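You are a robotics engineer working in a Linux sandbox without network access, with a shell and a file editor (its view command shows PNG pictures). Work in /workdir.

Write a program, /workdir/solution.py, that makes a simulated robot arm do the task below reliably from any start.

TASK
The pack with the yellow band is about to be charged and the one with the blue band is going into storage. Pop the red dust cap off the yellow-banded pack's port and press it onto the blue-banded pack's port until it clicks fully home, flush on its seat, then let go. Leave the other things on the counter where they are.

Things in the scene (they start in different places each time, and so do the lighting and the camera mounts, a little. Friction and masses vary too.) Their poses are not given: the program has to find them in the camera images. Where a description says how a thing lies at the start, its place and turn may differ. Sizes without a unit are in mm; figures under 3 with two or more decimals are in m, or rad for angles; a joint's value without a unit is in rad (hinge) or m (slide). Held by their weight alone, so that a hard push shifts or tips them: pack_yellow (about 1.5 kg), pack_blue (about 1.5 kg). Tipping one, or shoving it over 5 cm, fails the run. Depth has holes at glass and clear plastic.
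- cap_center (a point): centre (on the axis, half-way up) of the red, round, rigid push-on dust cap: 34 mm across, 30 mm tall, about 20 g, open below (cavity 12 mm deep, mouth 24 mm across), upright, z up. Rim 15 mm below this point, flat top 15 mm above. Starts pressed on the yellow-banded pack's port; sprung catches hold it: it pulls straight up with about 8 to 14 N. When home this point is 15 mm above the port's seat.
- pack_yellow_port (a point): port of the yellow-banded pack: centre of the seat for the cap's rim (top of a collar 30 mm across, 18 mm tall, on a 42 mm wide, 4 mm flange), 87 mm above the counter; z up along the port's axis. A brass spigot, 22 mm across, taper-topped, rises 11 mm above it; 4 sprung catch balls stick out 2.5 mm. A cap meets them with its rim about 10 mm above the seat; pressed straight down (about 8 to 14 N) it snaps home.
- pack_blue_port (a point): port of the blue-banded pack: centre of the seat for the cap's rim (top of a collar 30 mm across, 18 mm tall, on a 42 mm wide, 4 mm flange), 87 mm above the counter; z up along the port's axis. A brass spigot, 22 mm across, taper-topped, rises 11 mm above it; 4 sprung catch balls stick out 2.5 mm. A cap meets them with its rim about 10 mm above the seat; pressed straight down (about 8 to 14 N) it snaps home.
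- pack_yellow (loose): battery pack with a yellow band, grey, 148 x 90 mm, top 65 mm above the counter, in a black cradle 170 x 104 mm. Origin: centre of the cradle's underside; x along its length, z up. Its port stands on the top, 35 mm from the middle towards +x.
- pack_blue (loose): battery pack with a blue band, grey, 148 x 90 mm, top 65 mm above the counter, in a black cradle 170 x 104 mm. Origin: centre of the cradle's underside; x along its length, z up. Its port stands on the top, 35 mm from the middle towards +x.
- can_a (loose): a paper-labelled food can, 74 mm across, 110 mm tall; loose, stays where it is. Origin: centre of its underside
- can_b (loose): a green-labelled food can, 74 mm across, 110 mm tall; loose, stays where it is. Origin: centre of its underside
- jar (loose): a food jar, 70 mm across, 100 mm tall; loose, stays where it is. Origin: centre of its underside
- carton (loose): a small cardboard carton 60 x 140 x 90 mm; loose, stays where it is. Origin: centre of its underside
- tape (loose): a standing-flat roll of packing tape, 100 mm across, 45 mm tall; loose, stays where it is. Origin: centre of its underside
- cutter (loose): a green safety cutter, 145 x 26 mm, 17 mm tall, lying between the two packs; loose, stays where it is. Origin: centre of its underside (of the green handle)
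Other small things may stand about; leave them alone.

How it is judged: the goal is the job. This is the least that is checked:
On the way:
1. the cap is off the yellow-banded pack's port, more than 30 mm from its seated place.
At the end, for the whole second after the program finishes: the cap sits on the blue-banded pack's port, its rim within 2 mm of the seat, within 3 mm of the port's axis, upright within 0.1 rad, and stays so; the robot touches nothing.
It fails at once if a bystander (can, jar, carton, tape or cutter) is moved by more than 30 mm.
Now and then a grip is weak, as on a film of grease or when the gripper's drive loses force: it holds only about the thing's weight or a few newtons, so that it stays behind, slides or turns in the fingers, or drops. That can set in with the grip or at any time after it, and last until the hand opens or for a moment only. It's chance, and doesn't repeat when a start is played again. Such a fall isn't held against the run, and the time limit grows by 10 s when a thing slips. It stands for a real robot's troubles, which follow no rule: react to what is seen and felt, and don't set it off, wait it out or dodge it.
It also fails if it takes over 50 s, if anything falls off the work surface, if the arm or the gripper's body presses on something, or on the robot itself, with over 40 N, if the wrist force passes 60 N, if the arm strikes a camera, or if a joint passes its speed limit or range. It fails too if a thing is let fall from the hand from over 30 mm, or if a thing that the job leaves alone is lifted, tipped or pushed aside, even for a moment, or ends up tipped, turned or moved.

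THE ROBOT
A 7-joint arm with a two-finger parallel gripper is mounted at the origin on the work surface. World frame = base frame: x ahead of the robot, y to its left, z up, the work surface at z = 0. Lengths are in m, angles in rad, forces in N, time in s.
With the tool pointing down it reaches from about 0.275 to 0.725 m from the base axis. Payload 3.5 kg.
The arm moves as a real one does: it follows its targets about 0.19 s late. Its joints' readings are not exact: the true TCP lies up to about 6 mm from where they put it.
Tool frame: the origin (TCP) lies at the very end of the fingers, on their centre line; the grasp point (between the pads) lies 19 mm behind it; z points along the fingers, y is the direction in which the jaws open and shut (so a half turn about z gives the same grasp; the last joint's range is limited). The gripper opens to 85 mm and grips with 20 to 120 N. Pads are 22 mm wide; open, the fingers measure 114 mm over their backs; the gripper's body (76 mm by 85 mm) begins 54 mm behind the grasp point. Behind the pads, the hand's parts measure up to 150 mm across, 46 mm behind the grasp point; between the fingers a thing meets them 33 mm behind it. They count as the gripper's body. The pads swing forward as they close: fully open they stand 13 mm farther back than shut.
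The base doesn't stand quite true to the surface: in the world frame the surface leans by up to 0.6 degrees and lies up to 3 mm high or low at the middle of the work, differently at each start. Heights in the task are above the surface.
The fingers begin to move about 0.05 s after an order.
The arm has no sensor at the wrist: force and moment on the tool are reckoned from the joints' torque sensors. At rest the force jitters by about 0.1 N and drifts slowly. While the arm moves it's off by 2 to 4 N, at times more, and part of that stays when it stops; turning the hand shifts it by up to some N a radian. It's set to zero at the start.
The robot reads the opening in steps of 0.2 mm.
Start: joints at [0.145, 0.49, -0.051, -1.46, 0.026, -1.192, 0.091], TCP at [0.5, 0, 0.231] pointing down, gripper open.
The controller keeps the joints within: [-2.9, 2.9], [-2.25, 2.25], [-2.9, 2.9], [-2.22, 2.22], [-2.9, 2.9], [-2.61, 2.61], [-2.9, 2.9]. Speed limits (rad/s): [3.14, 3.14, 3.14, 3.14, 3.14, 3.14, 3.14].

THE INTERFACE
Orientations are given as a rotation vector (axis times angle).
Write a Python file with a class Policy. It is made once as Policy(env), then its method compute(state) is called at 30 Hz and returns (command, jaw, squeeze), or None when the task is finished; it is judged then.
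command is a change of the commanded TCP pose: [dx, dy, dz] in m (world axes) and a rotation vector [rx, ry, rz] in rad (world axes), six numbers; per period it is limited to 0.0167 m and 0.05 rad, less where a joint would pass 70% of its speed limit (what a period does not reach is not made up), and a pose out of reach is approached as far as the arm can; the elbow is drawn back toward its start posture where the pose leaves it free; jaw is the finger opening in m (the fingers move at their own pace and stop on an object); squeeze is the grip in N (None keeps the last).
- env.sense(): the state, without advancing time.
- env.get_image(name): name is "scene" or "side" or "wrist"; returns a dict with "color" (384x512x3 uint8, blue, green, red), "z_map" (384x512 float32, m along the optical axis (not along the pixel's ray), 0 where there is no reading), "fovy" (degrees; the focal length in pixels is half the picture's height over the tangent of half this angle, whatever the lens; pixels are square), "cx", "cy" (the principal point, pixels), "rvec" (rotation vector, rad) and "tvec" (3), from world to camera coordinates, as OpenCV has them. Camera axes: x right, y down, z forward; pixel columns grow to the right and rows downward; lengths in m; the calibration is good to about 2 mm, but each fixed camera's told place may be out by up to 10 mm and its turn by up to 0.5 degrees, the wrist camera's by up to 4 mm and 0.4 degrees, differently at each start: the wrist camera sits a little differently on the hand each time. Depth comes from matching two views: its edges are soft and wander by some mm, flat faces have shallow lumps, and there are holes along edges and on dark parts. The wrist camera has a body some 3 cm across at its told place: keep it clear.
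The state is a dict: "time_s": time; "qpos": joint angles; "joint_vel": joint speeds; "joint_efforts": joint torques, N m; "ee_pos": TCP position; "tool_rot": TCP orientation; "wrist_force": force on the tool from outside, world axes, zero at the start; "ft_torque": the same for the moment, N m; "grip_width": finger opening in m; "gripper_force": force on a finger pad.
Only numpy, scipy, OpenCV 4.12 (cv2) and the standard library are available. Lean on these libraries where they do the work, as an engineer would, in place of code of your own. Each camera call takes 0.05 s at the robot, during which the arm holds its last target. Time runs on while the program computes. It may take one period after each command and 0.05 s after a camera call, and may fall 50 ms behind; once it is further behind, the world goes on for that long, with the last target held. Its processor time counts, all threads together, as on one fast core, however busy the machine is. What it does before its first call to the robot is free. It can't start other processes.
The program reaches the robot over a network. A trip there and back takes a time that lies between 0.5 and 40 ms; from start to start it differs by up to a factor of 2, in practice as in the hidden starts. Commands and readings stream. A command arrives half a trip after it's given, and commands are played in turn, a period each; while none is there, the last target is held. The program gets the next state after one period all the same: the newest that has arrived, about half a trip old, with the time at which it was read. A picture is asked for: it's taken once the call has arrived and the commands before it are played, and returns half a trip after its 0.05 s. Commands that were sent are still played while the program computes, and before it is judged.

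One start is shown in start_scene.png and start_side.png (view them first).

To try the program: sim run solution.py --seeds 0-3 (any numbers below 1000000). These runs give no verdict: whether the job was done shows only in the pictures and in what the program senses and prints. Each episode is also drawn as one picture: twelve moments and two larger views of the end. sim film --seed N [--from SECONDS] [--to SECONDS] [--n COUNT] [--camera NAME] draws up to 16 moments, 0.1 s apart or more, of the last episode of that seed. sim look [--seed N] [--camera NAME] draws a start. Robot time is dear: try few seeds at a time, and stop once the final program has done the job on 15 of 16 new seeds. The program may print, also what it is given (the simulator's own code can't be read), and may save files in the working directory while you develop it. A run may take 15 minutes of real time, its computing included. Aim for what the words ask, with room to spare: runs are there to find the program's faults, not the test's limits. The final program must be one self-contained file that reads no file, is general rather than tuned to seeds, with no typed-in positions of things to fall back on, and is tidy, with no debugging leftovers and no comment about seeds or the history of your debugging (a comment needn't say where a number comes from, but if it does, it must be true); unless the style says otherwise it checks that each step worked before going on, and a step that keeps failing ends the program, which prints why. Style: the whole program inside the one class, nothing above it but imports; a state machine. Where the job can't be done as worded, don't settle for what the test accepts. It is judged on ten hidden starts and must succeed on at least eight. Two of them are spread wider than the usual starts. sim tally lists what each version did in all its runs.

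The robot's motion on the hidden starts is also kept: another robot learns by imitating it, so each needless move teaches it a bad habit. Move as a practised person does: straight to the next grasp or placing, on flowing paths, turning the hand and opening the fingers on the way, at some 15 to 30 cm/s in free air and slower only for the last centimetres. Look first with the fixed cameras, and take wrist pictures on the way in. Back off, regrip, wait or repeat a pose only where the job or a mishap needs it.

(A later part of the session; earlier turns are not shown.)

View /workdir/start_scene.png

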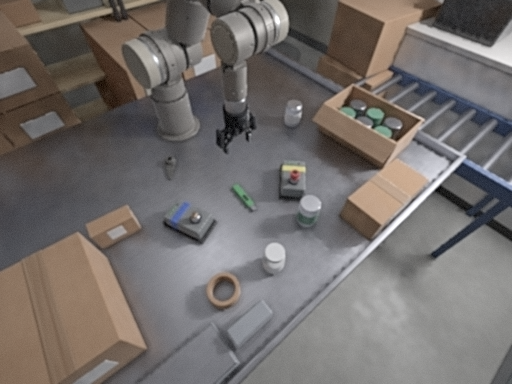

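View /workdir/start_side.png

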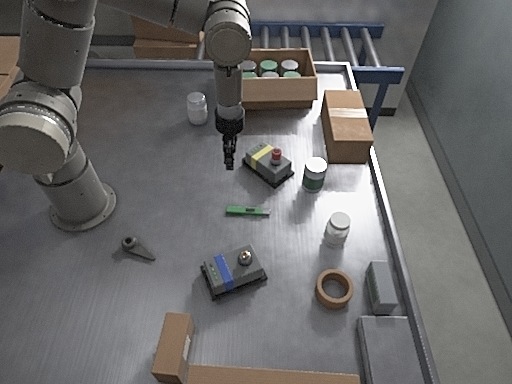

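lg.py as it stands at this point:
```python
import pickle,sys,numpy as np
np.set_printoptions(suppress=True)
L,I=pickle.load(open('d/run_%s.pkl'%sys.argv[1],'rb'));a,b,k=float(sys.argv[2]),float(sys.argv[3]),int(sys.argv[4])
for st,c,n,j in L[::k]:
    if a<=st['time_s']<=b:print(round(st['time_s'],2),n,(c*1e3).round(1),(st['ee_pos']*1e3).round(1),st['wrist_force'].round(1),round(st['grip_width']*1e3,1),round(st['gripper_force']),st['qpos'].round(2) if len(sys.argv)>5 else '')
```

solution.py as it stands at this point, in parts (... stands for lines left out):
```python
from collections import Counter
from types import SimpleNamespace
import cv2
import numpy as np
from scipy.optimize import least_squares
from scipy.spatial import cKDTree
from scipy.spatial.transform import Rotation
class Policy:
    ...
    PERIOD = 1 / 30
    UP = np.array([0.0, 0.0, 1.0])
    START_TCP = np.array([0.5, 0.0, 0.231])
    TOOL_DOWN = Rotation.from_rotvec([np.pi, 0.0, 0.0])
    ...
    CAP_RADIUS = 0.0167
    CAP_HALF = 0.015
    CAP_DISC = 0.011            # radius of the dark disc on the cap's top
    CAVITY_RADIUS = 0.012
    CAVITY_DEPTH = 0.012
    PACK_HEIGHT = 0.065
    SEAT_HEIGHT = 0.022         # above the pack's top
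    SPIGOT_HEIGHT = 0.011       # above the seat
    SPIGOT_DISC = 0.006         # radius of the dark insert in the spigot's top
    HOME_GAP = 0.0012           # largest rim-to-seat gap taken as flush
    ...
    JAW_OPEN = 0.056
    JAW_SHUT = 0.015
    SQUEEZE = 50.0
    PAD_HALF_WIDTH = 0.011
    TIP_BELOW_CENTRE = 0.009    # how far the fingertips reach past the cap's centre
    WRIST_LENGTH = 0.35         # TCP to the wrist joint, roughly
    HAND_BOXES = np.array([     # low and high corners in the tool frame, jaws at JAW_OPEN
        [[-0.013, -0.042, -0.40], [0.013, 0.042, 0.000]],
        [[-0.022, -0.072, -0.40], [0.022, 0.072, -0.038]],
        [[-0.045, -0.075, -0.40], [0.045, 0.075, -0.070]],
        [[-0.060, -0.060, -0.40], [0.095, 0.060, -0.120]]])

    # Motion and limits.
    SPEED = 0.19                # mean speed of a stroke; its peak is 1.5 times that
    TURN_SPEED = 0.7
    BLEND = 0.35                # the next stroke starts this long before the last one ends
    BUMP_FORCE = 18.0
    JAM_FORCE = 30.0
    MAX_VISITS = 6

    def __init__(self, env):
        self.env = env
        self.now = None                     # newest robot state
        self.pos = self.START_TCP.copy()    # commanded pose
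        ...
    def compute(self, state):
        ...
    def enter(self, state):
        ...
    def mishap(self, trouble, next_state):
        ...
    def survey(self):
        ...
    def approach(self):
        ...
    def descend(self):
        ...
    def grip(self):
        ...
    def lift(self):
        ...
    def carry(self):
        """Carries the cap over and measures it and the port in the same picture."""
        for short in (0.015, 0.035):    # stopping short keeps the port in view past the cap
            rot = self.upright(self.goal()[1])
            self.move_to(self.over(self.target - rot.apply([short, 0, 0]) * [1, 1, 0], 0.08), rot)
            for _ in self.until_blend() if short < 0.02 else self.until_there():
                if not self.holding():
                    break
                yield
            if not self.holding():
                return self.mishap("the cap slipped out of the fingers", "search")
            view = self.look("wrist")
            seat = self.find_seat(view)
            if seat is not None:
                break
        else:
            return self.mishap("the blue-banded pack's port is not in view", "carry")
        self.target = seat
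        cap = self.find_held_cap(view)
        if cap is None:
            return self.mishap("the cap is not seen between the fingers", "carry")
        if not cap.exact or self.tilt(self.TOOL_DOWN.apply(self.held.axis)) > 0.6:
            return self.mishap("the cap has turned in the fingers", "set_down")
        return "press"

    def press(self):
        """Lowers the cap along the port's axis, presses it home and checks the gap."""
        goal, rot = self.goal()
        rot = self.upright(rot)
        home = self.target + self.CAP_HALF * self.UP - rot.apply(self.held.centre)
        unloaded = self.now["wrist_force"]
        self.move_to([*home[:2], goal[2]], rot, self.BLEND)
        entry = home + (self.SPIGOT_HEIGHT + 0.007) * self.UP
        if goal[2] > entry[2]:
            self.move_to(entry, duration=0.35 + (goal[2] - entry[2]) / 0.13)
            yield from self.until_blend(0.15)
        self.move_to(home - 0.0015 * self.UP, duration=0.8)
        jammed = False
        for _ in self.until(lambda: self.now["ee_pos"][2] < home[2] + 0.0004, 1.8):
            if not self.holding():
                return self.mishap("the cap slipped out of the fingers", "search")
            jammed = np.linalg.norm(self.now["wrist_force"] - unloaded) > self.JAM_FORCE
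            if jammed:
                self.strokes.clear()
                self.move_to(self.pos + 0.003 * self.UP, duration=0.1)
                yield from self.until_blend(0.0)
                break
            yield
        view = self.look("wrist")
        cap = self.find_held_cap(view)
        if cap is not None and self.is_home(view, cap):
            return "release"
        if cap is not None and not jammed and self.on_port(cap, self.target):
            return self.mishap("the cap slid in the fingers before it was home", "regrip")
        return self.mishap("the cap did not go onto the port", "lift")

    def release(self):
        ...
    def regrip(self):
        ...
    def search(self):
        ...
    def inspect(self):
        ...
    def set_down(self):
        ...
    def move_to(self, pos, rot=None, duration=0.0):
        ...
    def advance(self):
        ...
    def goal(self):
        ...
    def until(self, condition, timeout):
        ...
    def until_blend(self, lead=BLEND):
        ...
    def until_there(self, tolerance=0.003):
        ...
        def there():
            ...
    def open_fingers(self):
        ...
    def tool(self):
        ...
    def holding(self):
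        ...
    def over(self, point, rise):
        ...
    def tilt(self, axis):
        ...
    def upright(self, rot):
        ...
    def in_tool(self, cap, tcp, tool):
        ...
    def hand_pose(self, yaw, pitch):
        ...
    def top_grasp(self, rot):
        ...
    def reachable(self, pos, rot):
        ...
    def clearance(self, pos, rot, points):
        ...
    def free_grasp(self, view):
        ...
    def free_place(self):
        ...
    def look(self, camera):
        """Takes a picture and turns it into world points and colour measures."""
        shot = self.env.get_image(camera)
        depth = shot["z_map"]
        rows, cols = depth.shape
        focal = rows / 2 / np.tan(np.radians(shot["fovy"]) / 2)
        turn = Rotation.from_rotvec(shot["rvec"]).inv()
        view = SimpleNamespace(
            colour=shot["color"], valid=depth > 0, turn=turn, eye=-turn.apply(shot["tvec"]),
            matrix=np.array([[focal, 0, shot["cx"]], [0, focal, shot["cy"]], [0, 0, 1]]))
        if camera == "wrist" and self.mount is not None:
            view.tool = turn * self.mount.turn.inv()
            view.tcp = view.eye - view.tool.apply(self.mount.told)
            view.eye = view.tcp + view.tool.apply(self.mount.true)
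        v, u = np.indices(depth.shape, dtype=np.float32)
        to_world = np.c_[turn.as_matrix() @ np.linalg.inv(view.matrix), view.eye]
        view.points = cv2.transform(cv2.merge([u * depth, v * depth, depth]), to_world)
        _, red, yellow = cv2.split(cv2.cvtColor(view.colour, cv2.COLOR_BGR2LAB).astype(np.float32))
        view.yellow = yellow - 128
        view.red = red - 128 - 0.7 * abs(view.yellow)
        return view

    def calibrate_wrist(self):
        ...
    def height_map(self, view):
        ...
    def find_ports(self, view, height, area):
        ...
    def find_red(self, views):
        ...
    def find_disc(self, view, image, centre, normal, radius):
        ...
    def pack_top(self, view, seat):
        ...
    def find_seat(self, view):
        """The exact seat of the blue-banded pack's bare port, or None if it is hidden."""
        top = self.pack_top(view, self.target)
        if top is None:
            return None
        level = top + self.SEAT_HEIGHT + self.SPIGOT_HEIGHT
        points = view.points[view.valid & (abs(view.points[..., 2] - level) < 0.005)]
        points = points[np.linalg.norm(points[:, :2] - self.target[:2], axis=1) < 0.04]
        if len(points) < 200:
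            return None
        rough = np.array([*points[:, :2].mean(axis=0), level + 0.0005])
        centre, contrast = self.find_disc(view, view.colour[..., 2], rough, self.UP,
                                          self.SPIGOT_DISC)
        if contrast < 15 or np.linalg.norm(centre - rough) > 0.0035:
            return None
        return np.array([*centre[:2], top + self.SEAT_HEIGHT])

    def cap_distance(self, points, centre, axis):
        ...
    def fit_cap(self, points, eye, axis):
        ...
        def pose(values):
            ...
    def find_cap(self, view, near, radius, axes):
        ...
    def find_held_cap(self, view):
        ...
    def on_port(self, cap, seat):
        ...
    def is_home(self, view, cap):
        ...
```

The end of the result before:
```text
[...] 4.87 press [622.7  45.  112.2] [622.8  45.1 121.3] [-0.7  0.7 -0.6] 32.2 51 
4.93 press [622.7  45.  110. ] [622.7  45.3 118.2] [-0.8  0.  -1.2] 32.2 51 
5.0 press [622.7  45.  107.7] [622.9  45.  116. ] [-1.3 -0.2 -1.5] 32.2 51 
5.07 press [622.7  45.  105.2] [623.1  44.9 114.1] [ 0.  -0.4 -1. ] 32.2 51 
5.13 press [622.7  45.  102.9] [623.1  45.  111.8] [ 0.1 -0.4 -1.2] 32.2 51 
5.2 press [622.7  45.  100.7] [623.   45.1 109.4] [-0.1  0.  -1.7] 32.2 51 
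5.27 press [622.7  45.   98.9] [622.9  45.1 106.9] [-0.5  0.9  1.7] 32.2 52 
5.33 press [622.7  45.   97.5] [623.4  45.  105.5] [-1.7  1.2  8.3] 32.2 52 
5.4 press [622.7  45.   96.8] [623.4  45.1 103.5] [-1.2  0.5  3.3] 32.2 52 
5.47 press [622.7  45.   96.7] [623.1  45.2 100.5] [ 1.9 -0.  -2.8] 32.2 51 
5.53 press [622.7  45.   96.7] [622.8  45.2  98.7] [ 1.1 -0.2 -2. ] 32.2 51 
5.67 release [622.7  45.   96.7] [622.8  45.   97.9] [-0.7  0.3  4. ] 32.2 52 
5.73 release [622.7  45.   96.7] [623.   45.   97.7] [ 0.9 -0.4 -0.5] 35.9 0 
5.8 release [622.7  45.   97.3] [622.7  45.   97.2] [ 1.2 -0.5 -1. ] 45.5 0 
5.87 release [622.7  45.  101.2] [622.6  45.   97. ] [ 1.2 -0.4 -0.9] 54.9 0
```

```bash
cd /workdir; cat > col.py <<'E'
import pickle,glob,numpy as np,cv2
np.set_printoptions(suppress=True)
T=[]
for f in sorted(glob.glob('d/run_*.pkl')):
    L,I=pickle.load(open(f,'rb'));row=[]
    for n,s,t,i in I:
        if n!='wrist' or s=='survey':continue
        lab=cv2.cvtColor(cv2.blur(i['color'],(3,3)),cv2.COLOR_BGR2LAB).astype(float)-[0,128,128]
        m=(lab[...,1]-.7*abs(lab[...,2])>3)&(lab[...,1]>12);m=cv2.erode(m.astype(np.uint8),np.ones((3,3)))>0
        print(f,s,m.sum(),np.percentile(lab[m],[5,50,95],axis=0).T.tolist(),np.median(lab.reshape(-1,3),0))
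        if len(row)<3:row.append(i['color'])
    T.append(np.hstack(row))
cv2.imwrite('d/a.png',np.vstack(T))
E
python3 col.py
```

View /workdir/d/a.png

```text
d/run_346225.pkl approach 1410 [[68.0, 107.0, 112.0], [18.450000000000003, 27.0, 30.0], [8.0, 12.0, 14.0]] [119.   0.  -1.]
d/run_346225.pkl carry 4185 [[55.0, 101.0, 141.79999999999973], [15.0, 23.0, 33.0], [6.0, 10.0, 16.0]] [151.   0.  -1.]
d/run_346225.pkl press 4439 [[55.0, 94.0, 124.0], [17.0, 24.0, 33.0], [7.0, 11.0, 16.0]] [144.   0.  -1.]
d/run_346225.pkl release 2648 [[94.0, 125.0, 139.6500000000001], [18.0, 29.0, 36.0], [7.0, 13.0, 17.0]] [148.   0.  -1.]
d/run_346787.pkl approach 2348 [[113.0, 129.0, 147.0], [23.0, 34.0, 37.0], [9.0, 15.0, 18.0]] [129.   1.  -1.]
d/run_346787.pkl carry 3918 [[38.0, 83.0, 109.0], [15.0, 22.0, 31.0], [6.0, 10.0, 15.0]] [122.   1.  -1.]
d/run_346787.pkl press 4173 [[33.0, 73.0, 104.0], [16.0, 21.0, 30.0], [6.0, 10.0, 15.0]] [123.   1.  -1.]
d/run_346787.pkl release 2557 [[70.0, 106.0, 125.0], [16.0, 26.0, 36.0], [6.0, 12.0, 17.0]] [125.   1.  -1.]
d/run_352087.pkl approach 1540 [[60.0, 102.0, 108.0], [18.0, 29.0, 32.0], [8.0, 13.0, 16.0]] [110.   0.  -1.]
d/run_352087.pkl carry 4014 [[27.0, 66.0, 101.0], [15.0, 21.0, 33.0], [6.0, 10.0, 16.0]] [120.   0.  -1.]
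d/run_352087.pkl press 4529 [[43.0, 90.0, 129.0], [18.0, 24.0, 37.0], [8.0, 11.0, 17.0]] [144.   0.  -1.]
d/run_352087.pkl release 2670 [[83.0, 121.0, 145.0], [20.0, 29.0, 40.0], [8.0, 13.0, 20.0]] [141.   0.  -1.]
d/run_375329.pkl approach 2344 [[111.0, 129.0, 141.0], [21.0, 33.0, 37.0], [9.0, 15.0, 18.0]] [133.   0.  -1.]
d/run_375329.pkl carry 5338 [[91.0, 129.5, 157.0], [24.0, 37.0, 42.0], [10.0, 18.0, 20.0]] [141.   0.  -1.]
d/run_375329.pkl press 5428 [[91.0, 126.0, 146.0], [24.0, 38.0, 42.0], [10.0, 18.0, 20.0]] [141.   0.  -1.]
d/run_375329.pkl release 2883 [[115.0, 135.0, 148.0], [23.0, 36.0, 39.0], [9.0, 16.0, 19.0]] [137.   0.  -1.]
```

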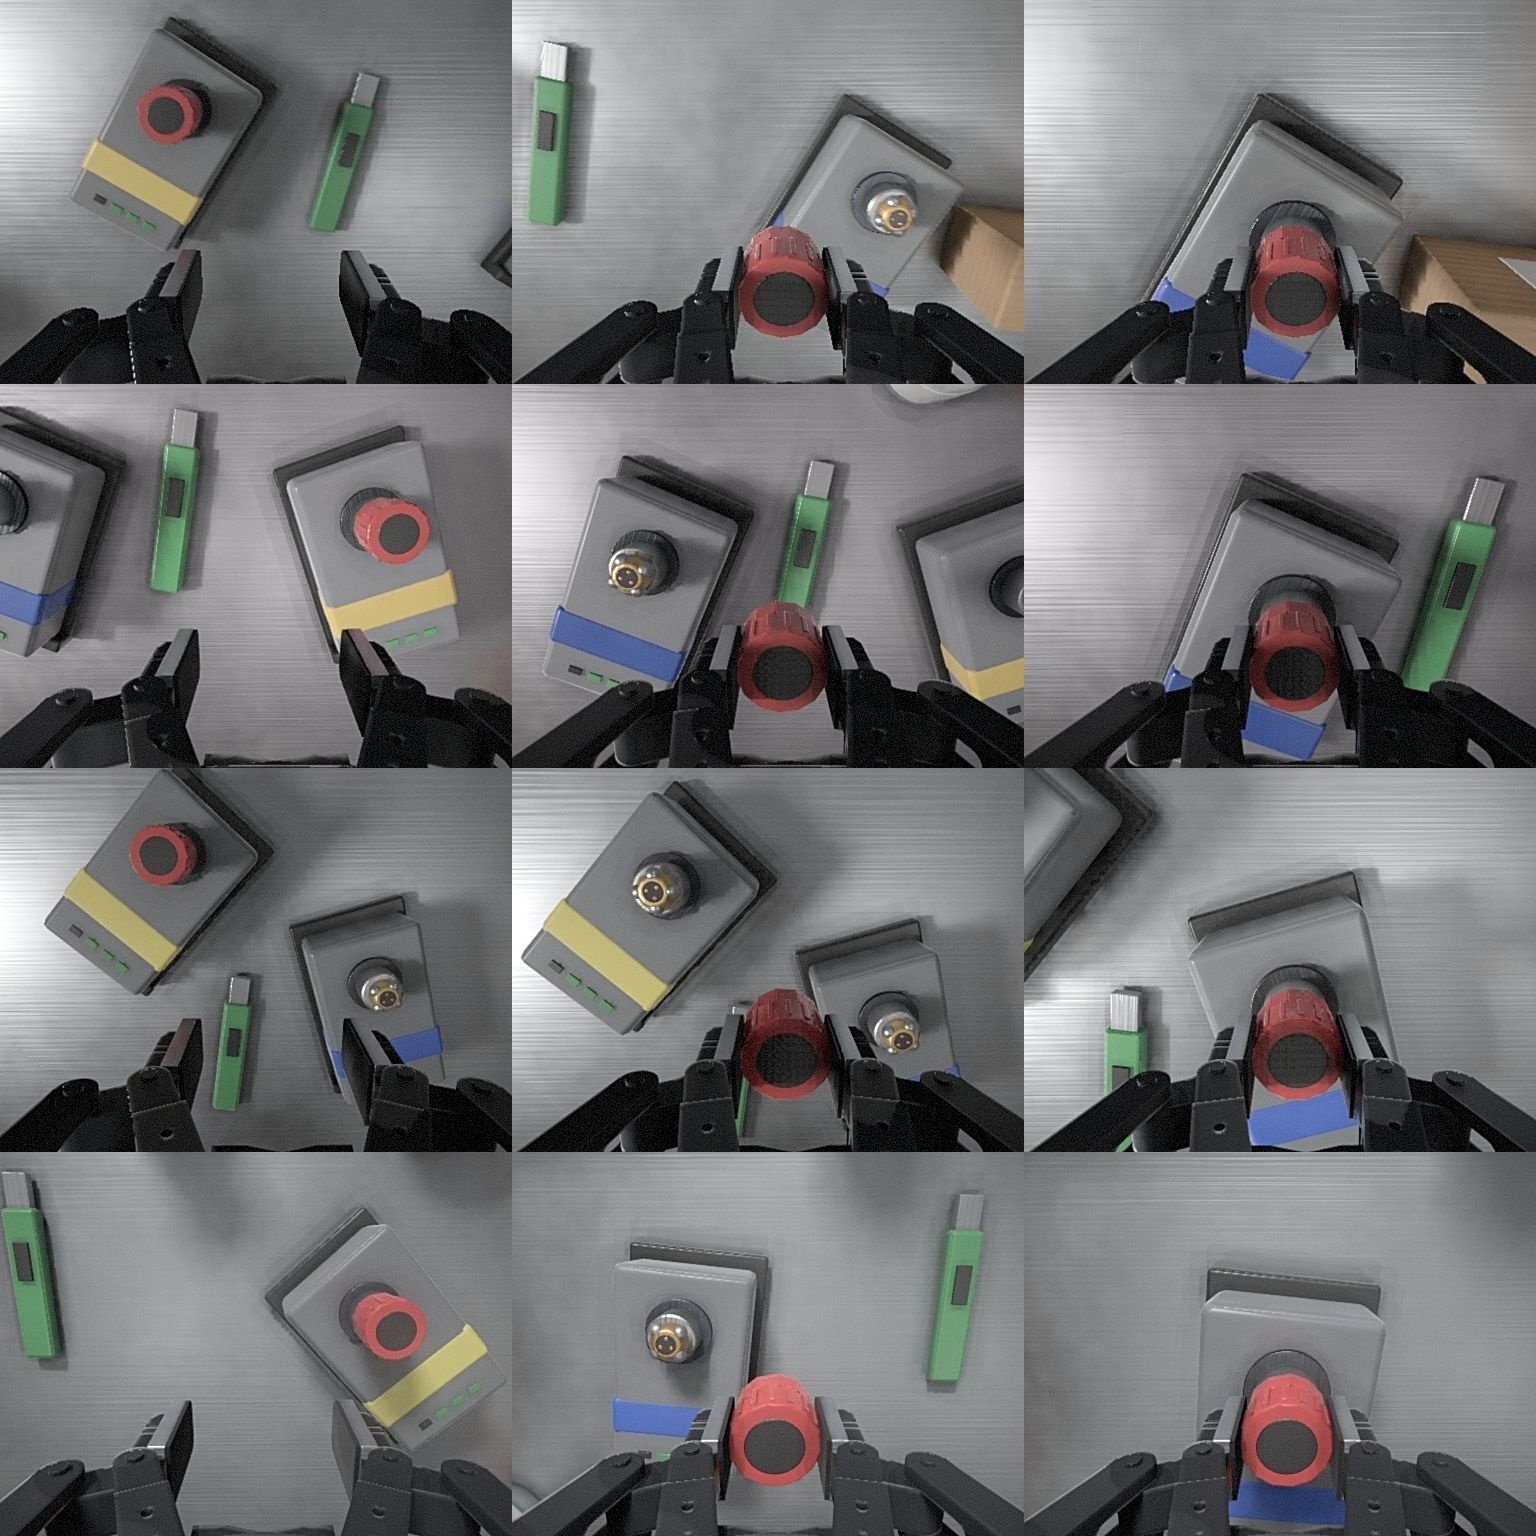

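```bash
cd /workdir; python3 - <<'E'
s=open('solution.py').read()
def rep(a,b):
    global s
    assert s.count(a)==1,a
    s=s.replace(a,b)
rep('''        _, red, yellow = cv2.split(cv2.cvtColor(view.colour, cv2.COLOR_BGR2LAB).astype(np.float32))
        view.yellow = yellow - 128
        view.red = red - 128 - 0.7 * abs(view.yellow)
''','''        lab = cv2.cvtColor(view.colour, cv2.COLOR_BGR2LAB).astype(np.float32)
        light, red, yellow = cv2.split(lab)
        shade_gain = np.clip(150 / (light + 40), 1, 2)
        view.yellow = yellow - 128
        view.red = (red - 128 - 0.7 * abs(view.yellow)) * shade_gain
''')
rep('''        for short in (0.015, 0.035):    # stopping short keeps the port in view past the cap
''','''        # Aiming a little short of the port keeps it in view past the cap and the fingers.
        for short, lead in ((0.015, self.BLEND), (0.015, 0.0), (0.04, 0.0)):
''')
rep('''            for _ in self.until_blend() if short < 0.02 else self.until_there():
''','''            for _ in self.until_blend(lead):
''')
rep('''        for _ in self.until(lambda: self.now["ee_pos"][2] < home[2] + 0.0004, 1.8):
            if not self.holding():
                return self.mishap("the cap slipped out of the fingers", "search")
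            jammed = np.linalg.norm(self.now["wrist_force"] - unloaded) > self.JAM_FORCE
''','''        for _ in self.until(lambda: self.now["ee_pos"][2] < home[2] - 0.0003, 1.8):
            if not self.holding():
                return self.mishap("the cap slipped out of the fingers", "search")
            force = self.now["wrist_force"] - unloaded
            if force[2] > self.SEAT_FORCE and self.now["ee_pos"][2] < home[2] + 0.0015:
                break
            jammed = np.linalg.norm(force) > self.JAM_FORCE
''')
rep('''    BUMP_FORCE = 18.0
''','''    SEAT_FORCE = 5.0
    BUMP_FORCE = 18.0
''')
rep("home - 0.0015 * self.UP","home - 0.002 * self.UP")
rep("contrast < 15","contrast < 20")
open('solution.py','w').write(s)
E
cat > inj_tail.py <<'E'

_Q=Policy
class Policy(_Q):
    def enter(s,n):
        if not hasattr(s,'fired'):s.fired=None;s.over_=False
        if FAULT=='turn' and n=='descend' and s.visits[n]==0:
            s.grasp=s.top_grasp(s.hand_pose(0,ARG))
        if FAULT=='turn' and n=='lift' and s.visits[n]==0:
            s.held.axis=np.array([0,0,-1.]);s.fix=True
        if FAULT=='turn' and n=='carry' and s.visits[n]==0:
            s.move_to(s.goal()[0],s.TOOL_DOWN)
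        if FAULT=='jam' and n=='press' and s.visits[n]==0:
            s.target=s.target+[ARG,ARG/2,0]
        super().enter(n)
    def compute(s,st):
        r=super().compute(st)
        if r is None or s.over_:return r
        c,j,q=r;t=st['time_s']
        if FAULT=='stay' and s.state in('grip','lift'):
            j=.036
            if st['ee_pos'][2]>s.cap.centre[2]+.016:s.over_=True
        if FAULT=='drop':
            if s.fired is None and s.state in('carry','press'):
                a=np.linalg.norm((st['ee_pos']-s.source)[:2]);b=np.linalg.norm((st['ee_pos']-s.target)[:2])
                if a/(a+b)>ARG:s.fired=t
            if s.fired is not None:
                j=.039
                if t>s.fired+.25:s.over_=True
        if FAULT=='slide' and s.state=='press' and st['wrist_force'][2]>3.5 or (FAULT=='slide' and s.fired):
            s.fired=1
            if j>.05:s.over_=True
            else:j=.0345
        return c,j,q
E
cat > mk.sh <<'E'
(cat solution.py dbg_tail.py; echo "FAULT='$1';ARG=${2:-0}"; cat inj_tail.py) > inj.py
E
sh mk.sh stay; sim run inj.py --seeds 4; sh mk.sh slide; sim run inj.py --seeds 5;  sh mk.sh drop 0.4; sim run inj.py --seeds 6-7
```

```text
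seed 4: ran (10.57 s)
  peaks (forces smoothed over 0.04 s; joint_speed as a share of its limit): {'wrist_N': 15.34, 'joint_speed': 0.16}
  printed:
      disc 0.011 9.4 [-0.1  0.7 -0. ]
      cap approach [600.8 128.2 105.5] [-0.005  0.     1.   ] mis 0.55 True True inhand [ 60.9 -74.4  95.3] gap 0.08
    3.4 s, carry: the cap slipped out of the fingers
      disc 0.011 8.7 [-0.4  0.3  0. ]
      cap search [601.  128.7 105.4] [ 0.001 -0.005  1.   ] mis 0.50 True True inhand [ 3.  -8.8 63.2] gap 0.06
      disc 0.006 71.0 [-1.  -1.2  0. ]
      seat [ 519.3 -101.3   90.4] coarse [ 513.5 -102.8   93.4] tcp [534. -26. 175.]
      cap carry [534.  -25.5 182.7] [ 0.005 -0.004  1.   ] mis 0.44 True True inhand [ 0.1 -0.2 -7.5] gap None
      cap press [ 519.5 -101.4  105.6] [ 0.002 -0.004  1.   ] mis 0.43 True True inhand [ 0.2 -0.3 -7.6] gap 0.3
      cap release [ 518.3 -101.8  105.7] [ 0.001 -0.     1.   ] mis 0.55 True True inhand [-1.6 -0.1 38.2] gap 0.21
    The cap is home on the blue-banded pack's port.
    347529 survey@0.0 approach@0.0 descend@0.8 grip@1.9 lift@2.6 carry@3.2 search@3.4 descend@3.7 grip@4.8 lift@5.1 carry@5.7 press@6.7 release@8.3 done@9.2
      F descend [ 0.1 -0.8 -0.9] [2.9 2.4 1.8]
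      F grip [ 0.3 -2.8 -0.3] [1.6 0.9 6.9]
      F lift [-0.3 -0.9 -9.9] [5.2 1.7 7.9]
      F press [-0.8 -0.4 -3. ] [2.9 2.3 8.7]
seed 4 drawn, picture: /workdir/pics/film_13_4.png
1 run
seed 5: ran (11.02 s)
  peaks (forces smoothed over 0.04 s; joint_speed as a share of its limit): {'wrist_N': 9.76, 'joint_speed': 0.18}
  printed:
      disc 0.011 9.2 [0.1 1.2 0. ]
      cap approach [ 468.4 -247.4  100.2] [-0.003 -0.001  1.   ] mis 0.52 True True inhand [-8.1 74.1 79.9] gap 0.14
      disc 0.006 93.9 [-0.8  1.   0. ]
      seat [604.7 200.9  89.5] coarse [600.4 197.2  89.9] tcp [570. 145. 170.]
      cap carry [570.1 145.1 178. ] [-0.007 -0.005  1.   ] mis 0.47 True True inhand [-0.2 -0.3 -7.9] gap None
      cap press [604.8 201.1 110.4] [ 0.003 -0.003  1.   ] mis 0.45 True True inhand [  0.1  -0.5 -14.5] gap 5.83
    6.9 s, press: the cap slid in the fingers before it was home
      cap regrip [604.8 201.2 110.4] [ 0.001 -0.008  1.   ] mis 0.44 True True inhand [ -0.3  -0.6 -15.2] gap 5.85
      cap press [605.4 202.  105. ] [-0.003  0.006  1.   ] mis 0.47 True True inhand [ 0.4 -0.2 -8.8] gap 0.4
      cap release [605.8 201.6 104.8] [-0.004 -0.002  1.   ] mis 0.45 True True inhand [ 0.4 -0.7 36.7] gap 0.32
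    The cap is home on the blue-banded pack's port.
    361539 survey@0.0 approach@0.0 descend@1.3 grip@2.3 lift@2.6 carry@3.2 press@5.3 regrip@6.9 descend@7.2 grip@7.8 press@8.0 release@8.8 done@9.7
      F descend [-0.3 -2.6 -1.3] [1.2 0.1 1.9]
      F grip [-0.  -3.  -1.3] [ 0.4 -0.1 15.7]
      F lift [-1.2 -3.9 -9.3] [2.6 2.1 8.8]
      F press [-2.3 -3.4 -2.6] [2.7 0.4 8.4]
seed 5 drawn, picture: /workdir/pics/film_14_5.png
1 run
seed 6: ran (30.92 s)
  peaks (forces smoothed over 0.04 s; joint_speed as a share of its limit): {'wrist_N': 9.09, 'joint_speed': 0.35}
  printed:
      cap approach [656.7 248.6 111.3] [ 0.008 -0.007  1.   ] mis 0.53 True True inhand [ 35.3 -55.7  61.3] gap 0.19
    4.9 s, carry: the cap slipped out of the fingers
      disc 0.011 0.1 [-0.  -3.9  0.2]
      cap search [623.2  54.6  26.2] [-0.014  0.04   0.999] mis 1.29 True False inhand [  56.3 -115.6  143.6] gap None
      cap inspect [653.1  61.1  25.2] [ 0.237 -0.971  0.005] mis 0.51 False False inhand [ 51.2  -9.5 124.4] gap None
      cap inspect [656.2  62.1  25.5] [ 0.218 -0.976  0.02 ] mis 0.49 False False inhand [ 39.7 -63.1 123.7] gap None
      disc 0.011 3.7 [-0.5  0.   3.5]
      cap inspect [655.8  61.7  25.7] [ 0.248 -0.969  0.021] mis 0.48 True False inhand [  26.1 -121.   123.3] gap None
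      disc 0.011 4.2 [-1.3 -0.3  1.4]
      cap inspect [656.2  61.6  25.5] [ 0.238 -0.971  0.037] mis 0.45 True False inhand [  26.  -122.2  124.1] gap None
      cap inspect [536.4 104.8  25.5] [ 0.033 -0.999  0.024] mis 0.50 False False inhand [ 15.5  -6.3 124.8] gap None
      cap inspect [535.9 104.1  25.8] [ 0.011 -1.     0.007] mis 0.50 False False inhand [ 14.9 -61.  123.9] gap None
      disc 0.011 3.3 [-0.  -0.   3.8]
      cap inspect [535.7 103.7  25.9] [ 0.003 -0.999  0.033] mis 0.46 True False inhand [  12.3 -120.3  123.6] gap None
      disc 0.011 3.7 [-1.5 -0.   1.5]
      cap inspect [535.6 103.8  25.9] [ 0.001 -1.     0.014] mis 0.44 True False inhand [  12.7 -122.4  123.7] gap None
      cap inspect [541.  105.9  25.6] [ 0.016 -0.999  0.028] mis 0.47 False False inhand [ 20.1  -7.7 124.7] gap None
      cap inspect [540.7 104.7  25.8] [ 0.012 -1.     0.022] mis 0.45 False False inhand [ 20.  -61.5 124.3] gap None
      disc 0.011 3.4 [ 1.2 -0.   3.5]
      cap inspect [540.5 104.6  25.9] [-0.025 -0.999  0.031] mis 0.46 True False inhand [  18.1 -121.4  123.6] gap None
      disc 0.011 3.5 [ 0.3 -0.  -0.3]
      cap inspect [540.5 104.6  25.9] [ 0.006 -0.999  0.04 ] mis 0.45 True False inhand [  18.6 -123.3  123.7] gap None
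    29.6 s, inspect: the cap lies where the hand cannot get at it
    Giving up: the cap lies where the hand cannot get at it.
    370020 survey@0.0 approach@0.0 descend@1.5 grip@2.5 lift@2.8 carry@3.4 search@4.9 inspect@5.3 descend@9.5 grip@10.8 lift@11.1 set_down@12.1 inspect@14.6 descend@20.8 grip@22.1 lift@22.3 set_down@23.4 inspect@25.4 failed@29.6
      F descend [-2.3 -4.9 -1. ] [2.2 1.2 2.3]
      F grip [-2.2 -3.2 -0.1] [ 0.5  1.4 19.1]
      F lift [ -1.4  -5.  -10.5] [ 4.1  0.3 11.8]
seed 7: ran (6.61 s)
  peaks (forces smoothed over 0.04 s; joint_speed as a share of its limit): {'wrist_N': 9.05, 'joint_speed': 0.16}
  printed:
      disc 0.011 9.2 [-0.2  1.2  0. ]
      cap approach [ 584.7 -104.2  107.2] [-0.012 -0.02   1.   ] mis 0.56 True True inhand [ 60.3  73.3 101.6] gap 0.02
    4.1 s, carry: the cap slipped out of the fingers
      disc 0.011 7.1 [0.9 0.7 0. ]
      cap search [597.7 158.7  22.7] [-0.006 -0.009  1.   ] mis 0.53 True True inhand [ 21.6  45.8 150.7] gap None
      disc 0.011 8.2 [-1.5  0.3 -0. ]
      cap inspect [594.7 158.5  22.6] [-0.004 -0.016  1.   ] mis 0.57 True True inhand [ 17.2   2.2 124.5] gap None
      disc 0.011 7.9 [-1.  0. -0.]
      cap inspect [594.9 158.6  22.6] [-0.006 -0.004  1.   ] mis 0.60 True True inhand [ 17.    1.5 123.5] gap None
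    5.2 s, inspect: the cap lies where the hand cannot get at it
    Giving up: the cap lies where the hand cannot get at it.
    368781 survey@0.0 approach@0.0 descend@0.7 grip@1.8 lift@2.0 carry@2.6 search@4.1 inspect@4.4 failed@5.2
      F descend [-1.5 -0.8 -0.9] [1.2 2.  1.7]
      F grip [-1.  -3.5  0.1] [-0.7 -0.1 15. ]
      F lift [ -2.4  -3.9 -10.4] [ 3.2  1.3 12.7]
seed 6 drawn, picture: /workdir/pics/film_16_6.png
seed 7 drawn, picture: /workdir/pics/film_16_7.png
2 run
```

```bash
cd /workdir; cat > sh.py <<'E'
import pickle,sys,numpy as np,cv2
t=[]
for id in sys.argv[1:]:
  L,I=pickle.load(open('d/run_%s.pkl'%id,'rb'))
  for n,s,tt,i in I:
    if s in('survey','approach'):continue
    c=i['color'].copy();cv2.putText(c,'%s %.1f'%(s,tt),(5,20),0,.7,(0,255,255),2);t.append(cv2.resize(c,(384,288)))
while len(t)%5:t.append(t[0]*0)
cv2.imwrite('d/a.png',np.vstack([np.hstack(t[k:k+5]) for k in range(0,len(t),5)]))
E
python3 sh.py 370020 368781; python3 lg.py 370020 5 30 12 q
```

View /workdir/d/a.png

View /workdir/pics/film_16_6.png

```text
5.08 search [565.5 -64.2 168.3] [571.2 -49.5 171.1] [-1.6 -1.4  0.2] 24.5 0 [-0.02  0.68  0.05 -1.31 -0.04 -1.15  0.04]
5.54 inspect [576.1 -30.7 163. ] [566.3 -62.1 169.4] [-1.4 -1.3  1.1] 55.9 0 [-0.04  0.67  0.05 -1.33 -0.03 -1.14  0.01]
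5.94 inspect [602.9  53.7 149.5] [590.1  12.6 156.1] [-0.6  0.1  0.1] 55.9 0 [ 0.08  0.73  0.07 -1.26 -0.05 -1.15  0.15]
6.42 inspect [606.4  41.4 149.3] [602.9  52.8 150. ] [-0.7  0.1  0.5] 55.9 0 [ 0.13  0.76  0.09 -1.21 -0.07 -1.17  0.23]
6.82 inspect [617.5  -3.7 149.3] [614.1   9.1 149.5] [-0.4  0.2 -0.2] 55.9 0 [ 0.06  0.78  0.1  -1.17 -0.08 -1.19  0.16]
7.28 inspect [628.8 -54.4 149.3] [620.4 -14.2 149.9] [-0.4  1.3  0.9] 55.9 0 [ 0.01  0.79  0.11 -1.15 -0.08 -1.21  0.11]
7.75 inspect [630.6 -62.2 149.3] [630.2 -60.5 149.5] [0.  0.3 0.8] 55.9 0 [-0.07  0.82  0.13 -1.09 -0.1  -1.24  0.05]
8.22 inspect [633.9 -45.9 145.4] [631.6 -58.3 148.5] [-0.4 -0.8  0.7] 55.9 0 [-0.06  0.83  0.12 -1.08 -0.1  -1.24  0.11]
8.62 inspect [640.9 -11.7 137.1] [636.4 -33.1 142.3] [-0.2 -0.3  0.8] 55.9 0 [-0.    0.85  0.08 -1.05 -0.06 -1.24  0.39]
9.03 inspect [648.7  26.6 127.8] [644.3   4.3 133. ] [ 1.2 -0.8  0.4] 55.9 0 [ 0.08  0.9   0.03 -1.   -0.02 -1.24  0.82]
9.43 inspect [654.5  55.  120.9] [651.4  40.  124.1] [ 1.8 -4.3  0.3] 55.9 0 [ 0.15  0.94 -0.01 -0.95  0.01 -1.25  1.23]
9.82 descend [655.8  61.7  92.7] [655.7  59.6 115.3] [ 0.8 -3.3  0.9] 55.9 0 [ 0.18  0.97 -0.01 -0.93  0.01 -1.25  1.47]
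10.22 descend [655.8  61.7  34.7] [655.8  62.4  67.4] [ 0.9 -3.2  1.3] 55.9 0 [ 0.18  1.02  0.   -0.98 -0.   -1.15  1.5 ]
10.62 descend [655.8  61.7  16.7] [655.3  61.7  21.7] [ 0.5 -2.7  1. ] 55.9 0 [ 0.17  1.07  0.02 -1.01 -0.02 -1.06  1.51]
11.03 grip [655.8  61.7  16.7] [655.3  61.6  16. ] [-1.5 -0.8 17.7] 32.8 22 [ 0.16  1.07  0.04 -1.02 -0.04 -1.05  1.52]
11.43 lift [655.8  61.7  50.9] [655.2  61.6  25.2] [ 0.3 -3.5 -0.2] 31.8 50 [ 0.15  1.05  0.05 -1.03 -0.05 -1.07  1.53]
11.82 lift [655.8  61.7 118.3] [656.   61.7  79.5] [ 0.8 -3.2 -0.2] 31.8 50 [ 0.15  0.98  0.07 -1.   -0.07 -1.16  1.54]
12.22 set_down [643.8  65.7 166. ] [656.3  61.6 143.7] [ 0.5 -3.7  0.2] 31.8 50 [ 0.14  0.9   0.1  -0.94 -0.08 -1.29  1.54]
12.62 set_down [552.   96.1 169.3] [606.5  78.8 170.4] [ 1.6 -4.7 -0.4] 31.8 50 [ 0.2   0.78  0.03 -1.13 -0.01 -1.24  1.66]
13.03 set_down [540.  100.1 120.5] [545.3  99.8 158.1] [ 0.3 -3.7 -0.4] 31.8 50 [ 0.3   0.68 -0.05 -1.37  0.06 -1.08  1.79]
13.43 set_down [540.  100.1  49.2] [542.7 100.2  94.7] [ 0.8 -3.5 -0.4] 31.8 50 [ 0.3   0.76 -0.05 -1.44  0.07 -0.93  1.79]
13.82 set_down [540.  100.1  20.9] [541.4 100.6  33.9] [ 0.4 -3.9  0.5] 31.8 50 [ 0.3   0.85 -0.04 -1.48  0.07 -0.81  1.79]
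14.22 set_down [540.  100.1  20.9] [540.4 100.5  22.2] [ 0.8 -4.   0. ] 31.8 50 [ 0.29  0.86 -0.04 -1.49  0.07 -0.78  1.79]
14.62 inspect [540.   99.2  71.5] [536.8  99.3  30.7] [-0.  -3.9 -0.7] 55.9 0 [ 0.29  0.85 -0.03 -1.49  0.06 -0.81  1.8 ]
15.03 inspect [539.6  99.4 149.3] [539.7  98.9 110.8] [ 0.5 -4.3 -0. ] 55.9 0 [ 0.29  0.72 -0.03 -1.44  0.05 -0.97  1.81]
15.43 inspect [536.5  99.5 149.3] [539.5  99.6 149. ] [ 2.3 -2.9  0.6] 55.9 0 [ 0.27  0.66 -0.   -1.42  0.02 -1.05  1.71]
15.82 inspect [531.8  99.6 149.3] [534.5  99.2 149.9] [ 2.9 -2.  -0.5] 55.9 0 [ 0.24  0.64  0.05 -1.46 -0.02 -1.05  1.45]
16.23 inspect [526.5  99.8 149.3] [529.5  99.2 150.1] [ 0.2 -2.   1.2] 55.9 0 [ 0.21  0.61  0.12 -1.5  -0.07 -1.04  1.09]
16.62 inspect [522.2  99.9 149.3] [524.6  99.2 150.2] [ 1.9 -0.9 -0.7] 55.9 0 [ 0.18  0.58  0.17 -1.55 -0.1  -1.03  0.74]
17.02 inspect [520.1 100.  149.3] [521.1  99.3 150.4] [ 0.4 -0.9 -0.4] 55.9 0 [ 0.17  0.57  0.19 -1.57 -0.12 -1.02  0.48]
17.49 inspect [521.7  48.2 149.3] [521.1  88.8 150.8] [0.2 1.7 0.4] 55.9 0 [ 0.16  0.56  0.17 -1.58 -0.11 -1.01  0.36]
17.97 inspect [522.   31.9 149.3] [521.1  41.3 149.3] [-0.5  0.5 -0.3] 55.9 0 [ 0.1   0.57  0.13 -1.58 -0.08 -1.    0.26]
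18.37 inspect [522.6 -19.9 149.3] [522.6  -0.2 149.6] [-1.3 -0.3  0.4] 55.9 0 [ 0.04  0.58  0.1  -1.57 -0.07 -1.    0.16]
18.91 inspect [522.8 -18.  148.9] [522.7 -20.1 149.6] [-0.6 -0.2  0.1] 55.9 0 [ 0.02  0.58  0.08 -1.55 -0.05 -1.01  0.11]
19.31 inspect [524.7  -0.6 144.7] [523.2 -12.  147.7] [0.8 0.1 1.1] 55.9 0 [ 0.05  0.6   0.05 -1.54 -0.03 -1.01  0.21]
19.71 inspect [527.8  28.3 137.6] [525.1  11.  141.9] [ 0.1 -1.9  1.4] 55.9 0 [ 0.14  0.64 -0.02 -1.5   0.02 -1.    0.5 ]
20.11 inspect [531.2  60.7 129.8] [528.6  42.3 134.2] [ 0.8 -1.4  0.2] 55.9 0 [ 0.24  0.68 -0.1  -1.46  0.07 -1.    0.91]
20.51 inspect [534.1  88.3 123.1] [532.3  73.7 126.4] [ 0.  -3.8  0.7] 55.9 0 [ 0.34  0.73 -0.16 -1.41  0.13 -1.01  1.32]
20.91 descend [535.7 103.  116.6] [534.6  96.9 120.6] [ 0.5 -4.  -0.1] 55.9 0 [ 0.39  0.77 -0.2  -1.38  0.16 -1.01  1.63]
21.31 descend [535.7 103.7  68.1] [536.1 105.4  99.9] [ 1.3 -3.7  1.2] 55.9 0 [ 0.4   0.8  -0.19 -1.39  0.16 -0.97  1.74]
21.71 descend [535.7 103.7  19.8] [535.4 104.1  43.7] [ 0.9 -3.8  1.1] 55.9 0 [ 0.38  0.87 -0.15 -1.44  0.16 -0.85  1.75]
22.11 grip [535.7 103.7  16.9] [536.  103.7  18.7] [ 0.3 -2.6  0.4] 55.9 0 [ 0.37  0.9  -0.13 -1.46  0.14 -0.79  1.76]
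22.51 lift [535.7 103.7  26.6] [535.9 103.6  17.2] [ 0.5 -2.9  1.7] 32.0 49 [ 0.36  0.9  -0.11 -1.46  0.12 -0.78  1.77]
22.91 lift [535.7 103.7  83.9] [534.5 103.3  47.9] [ 0.6 -3.6 -0. ] 32.0 50 [ 0.36  0.84 -0.11 -1.46  0.11 -0.84  1.78]
23.31 lift [535.7 103.7 147.8] [535.7 103.6 113.4] [ 0.2 -5.  -0.6] 32.0 50 [ 0.35  0.74 -0.1  -1.42  0.08 -0.98  1.8 ]
23.71 set_down [540.3 100.2 160.2] [537.8 102.5 163.2] [ 0.4 -3.7  0.9] 32.0 50 [ 0.33  0.67 -0.08 -1.37  0.07 -1.09  1.81]
24.11 set_down [540.3 100.2  96.3] [540.6 100.3 136.4] [ 1.  -4.1  0.6] 32.0 50 [ 0.3   0.7  -0.06 -1.4   0.08 -1.03  1.78]
24.51 set_down [540.3 100.2  32.4] [540.3 100.5  66.4] [ 1.1 -3.9 -0. ] 32.0 50 [ 0.29  0.8  -0.05 -1.46  0.09 -0.88  1.78]
24.91 set_down [540.3 100.2  21.3] [539.8 100.6  24.3] [ 0.6 -4.2  0.8] 32.0 50 [ 0.29  0.86 -0.04 -1.49  0.09 -0.79  1.77]
25.31 set_down [540.3  99.6  40.1] [540.4 100.3  22.1] [ 0.3 -3.7  2.2] 55.9 0 [ 0.28  0.86 -0.03 -1.49  0.08 -0.78  1.78]
25.71 inspect [540.3  98.9 126.6] [539.6  99.4  73.6] [ 0.2 -3.5 -0.2] 55.9 0 [ 0.28  0.78 -0.03 -1.47  0.07 -0.89  1.79]
26.11 inspect [538.3  99.1 149.3] [540.5  98.9 145.6] [ 0.8 -3.4  0.3] 55.9 0 [ 0.27  0.67 -0.02 -1.41  0.05 -1.04  1.76]
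26.51 inspect [534.1  99.3 149.3] [536.8  99.  149.7] [ 1.3 -3.1 -0.2] 55.9 0 [ 0.25  0.65  0.03 -1.44  0.01 -1.05  1.56]
26.91 inspect [528.8  99.6 149.3] [531.8  99.  150. ] [ 0.5 -1.6  0.8] 55.9 0 [ 0.22  0.62  0.09 -1.48 -0.04 -1.05  1.24]
27.31 inspect [523.9  99.8 149.3] [526.6  99.1 150.1] [ 1.6 -1.1  1.6] 55.9 0 [ 0.18  0.59  0.15 -1.53 -0.09 -1.03  0.88]
27.71 inspect [520.6 100.  149.3] [522.3  99.2 150.3] [-0.5 -0.2 -0.2] 55.9 0 [ 0.17  0.57  0.19 -1.56 -0.12 -1.02  0.57]
28.18 inspect [520.3  80.2 149.3] [520.7  98.9 150.6] [-0.6 -0.4  0.8] 55.9 0 [ 0.17  0.56  0.19 -1.57 -0.12 -1.01  0.4 ]
28.57 inspect [521.   40.  149.3] [521.1  50.6 150. ] [-0.4 -1.2  0.7] 55.9 0 [ 0.11  0.56  0.15 -1.58 -0.09 -1.    0.28]
29.04 inspect [521.6 -11.8 149.3] [521.1  29.  149.6] [-1.3  0.3  0. ] 55.9 0 [ 0.09  0.57  0.12 -1.57 -0.07 -1.    0.22]
29.52 inspect [521.7 -19.9 149.3] [522.  -18.2 149.6] [-1.   0.7  0.5] 55.9 0 [ 0.02  0.58  0.09 -1.56 -0.06 -1.    0.12]
```

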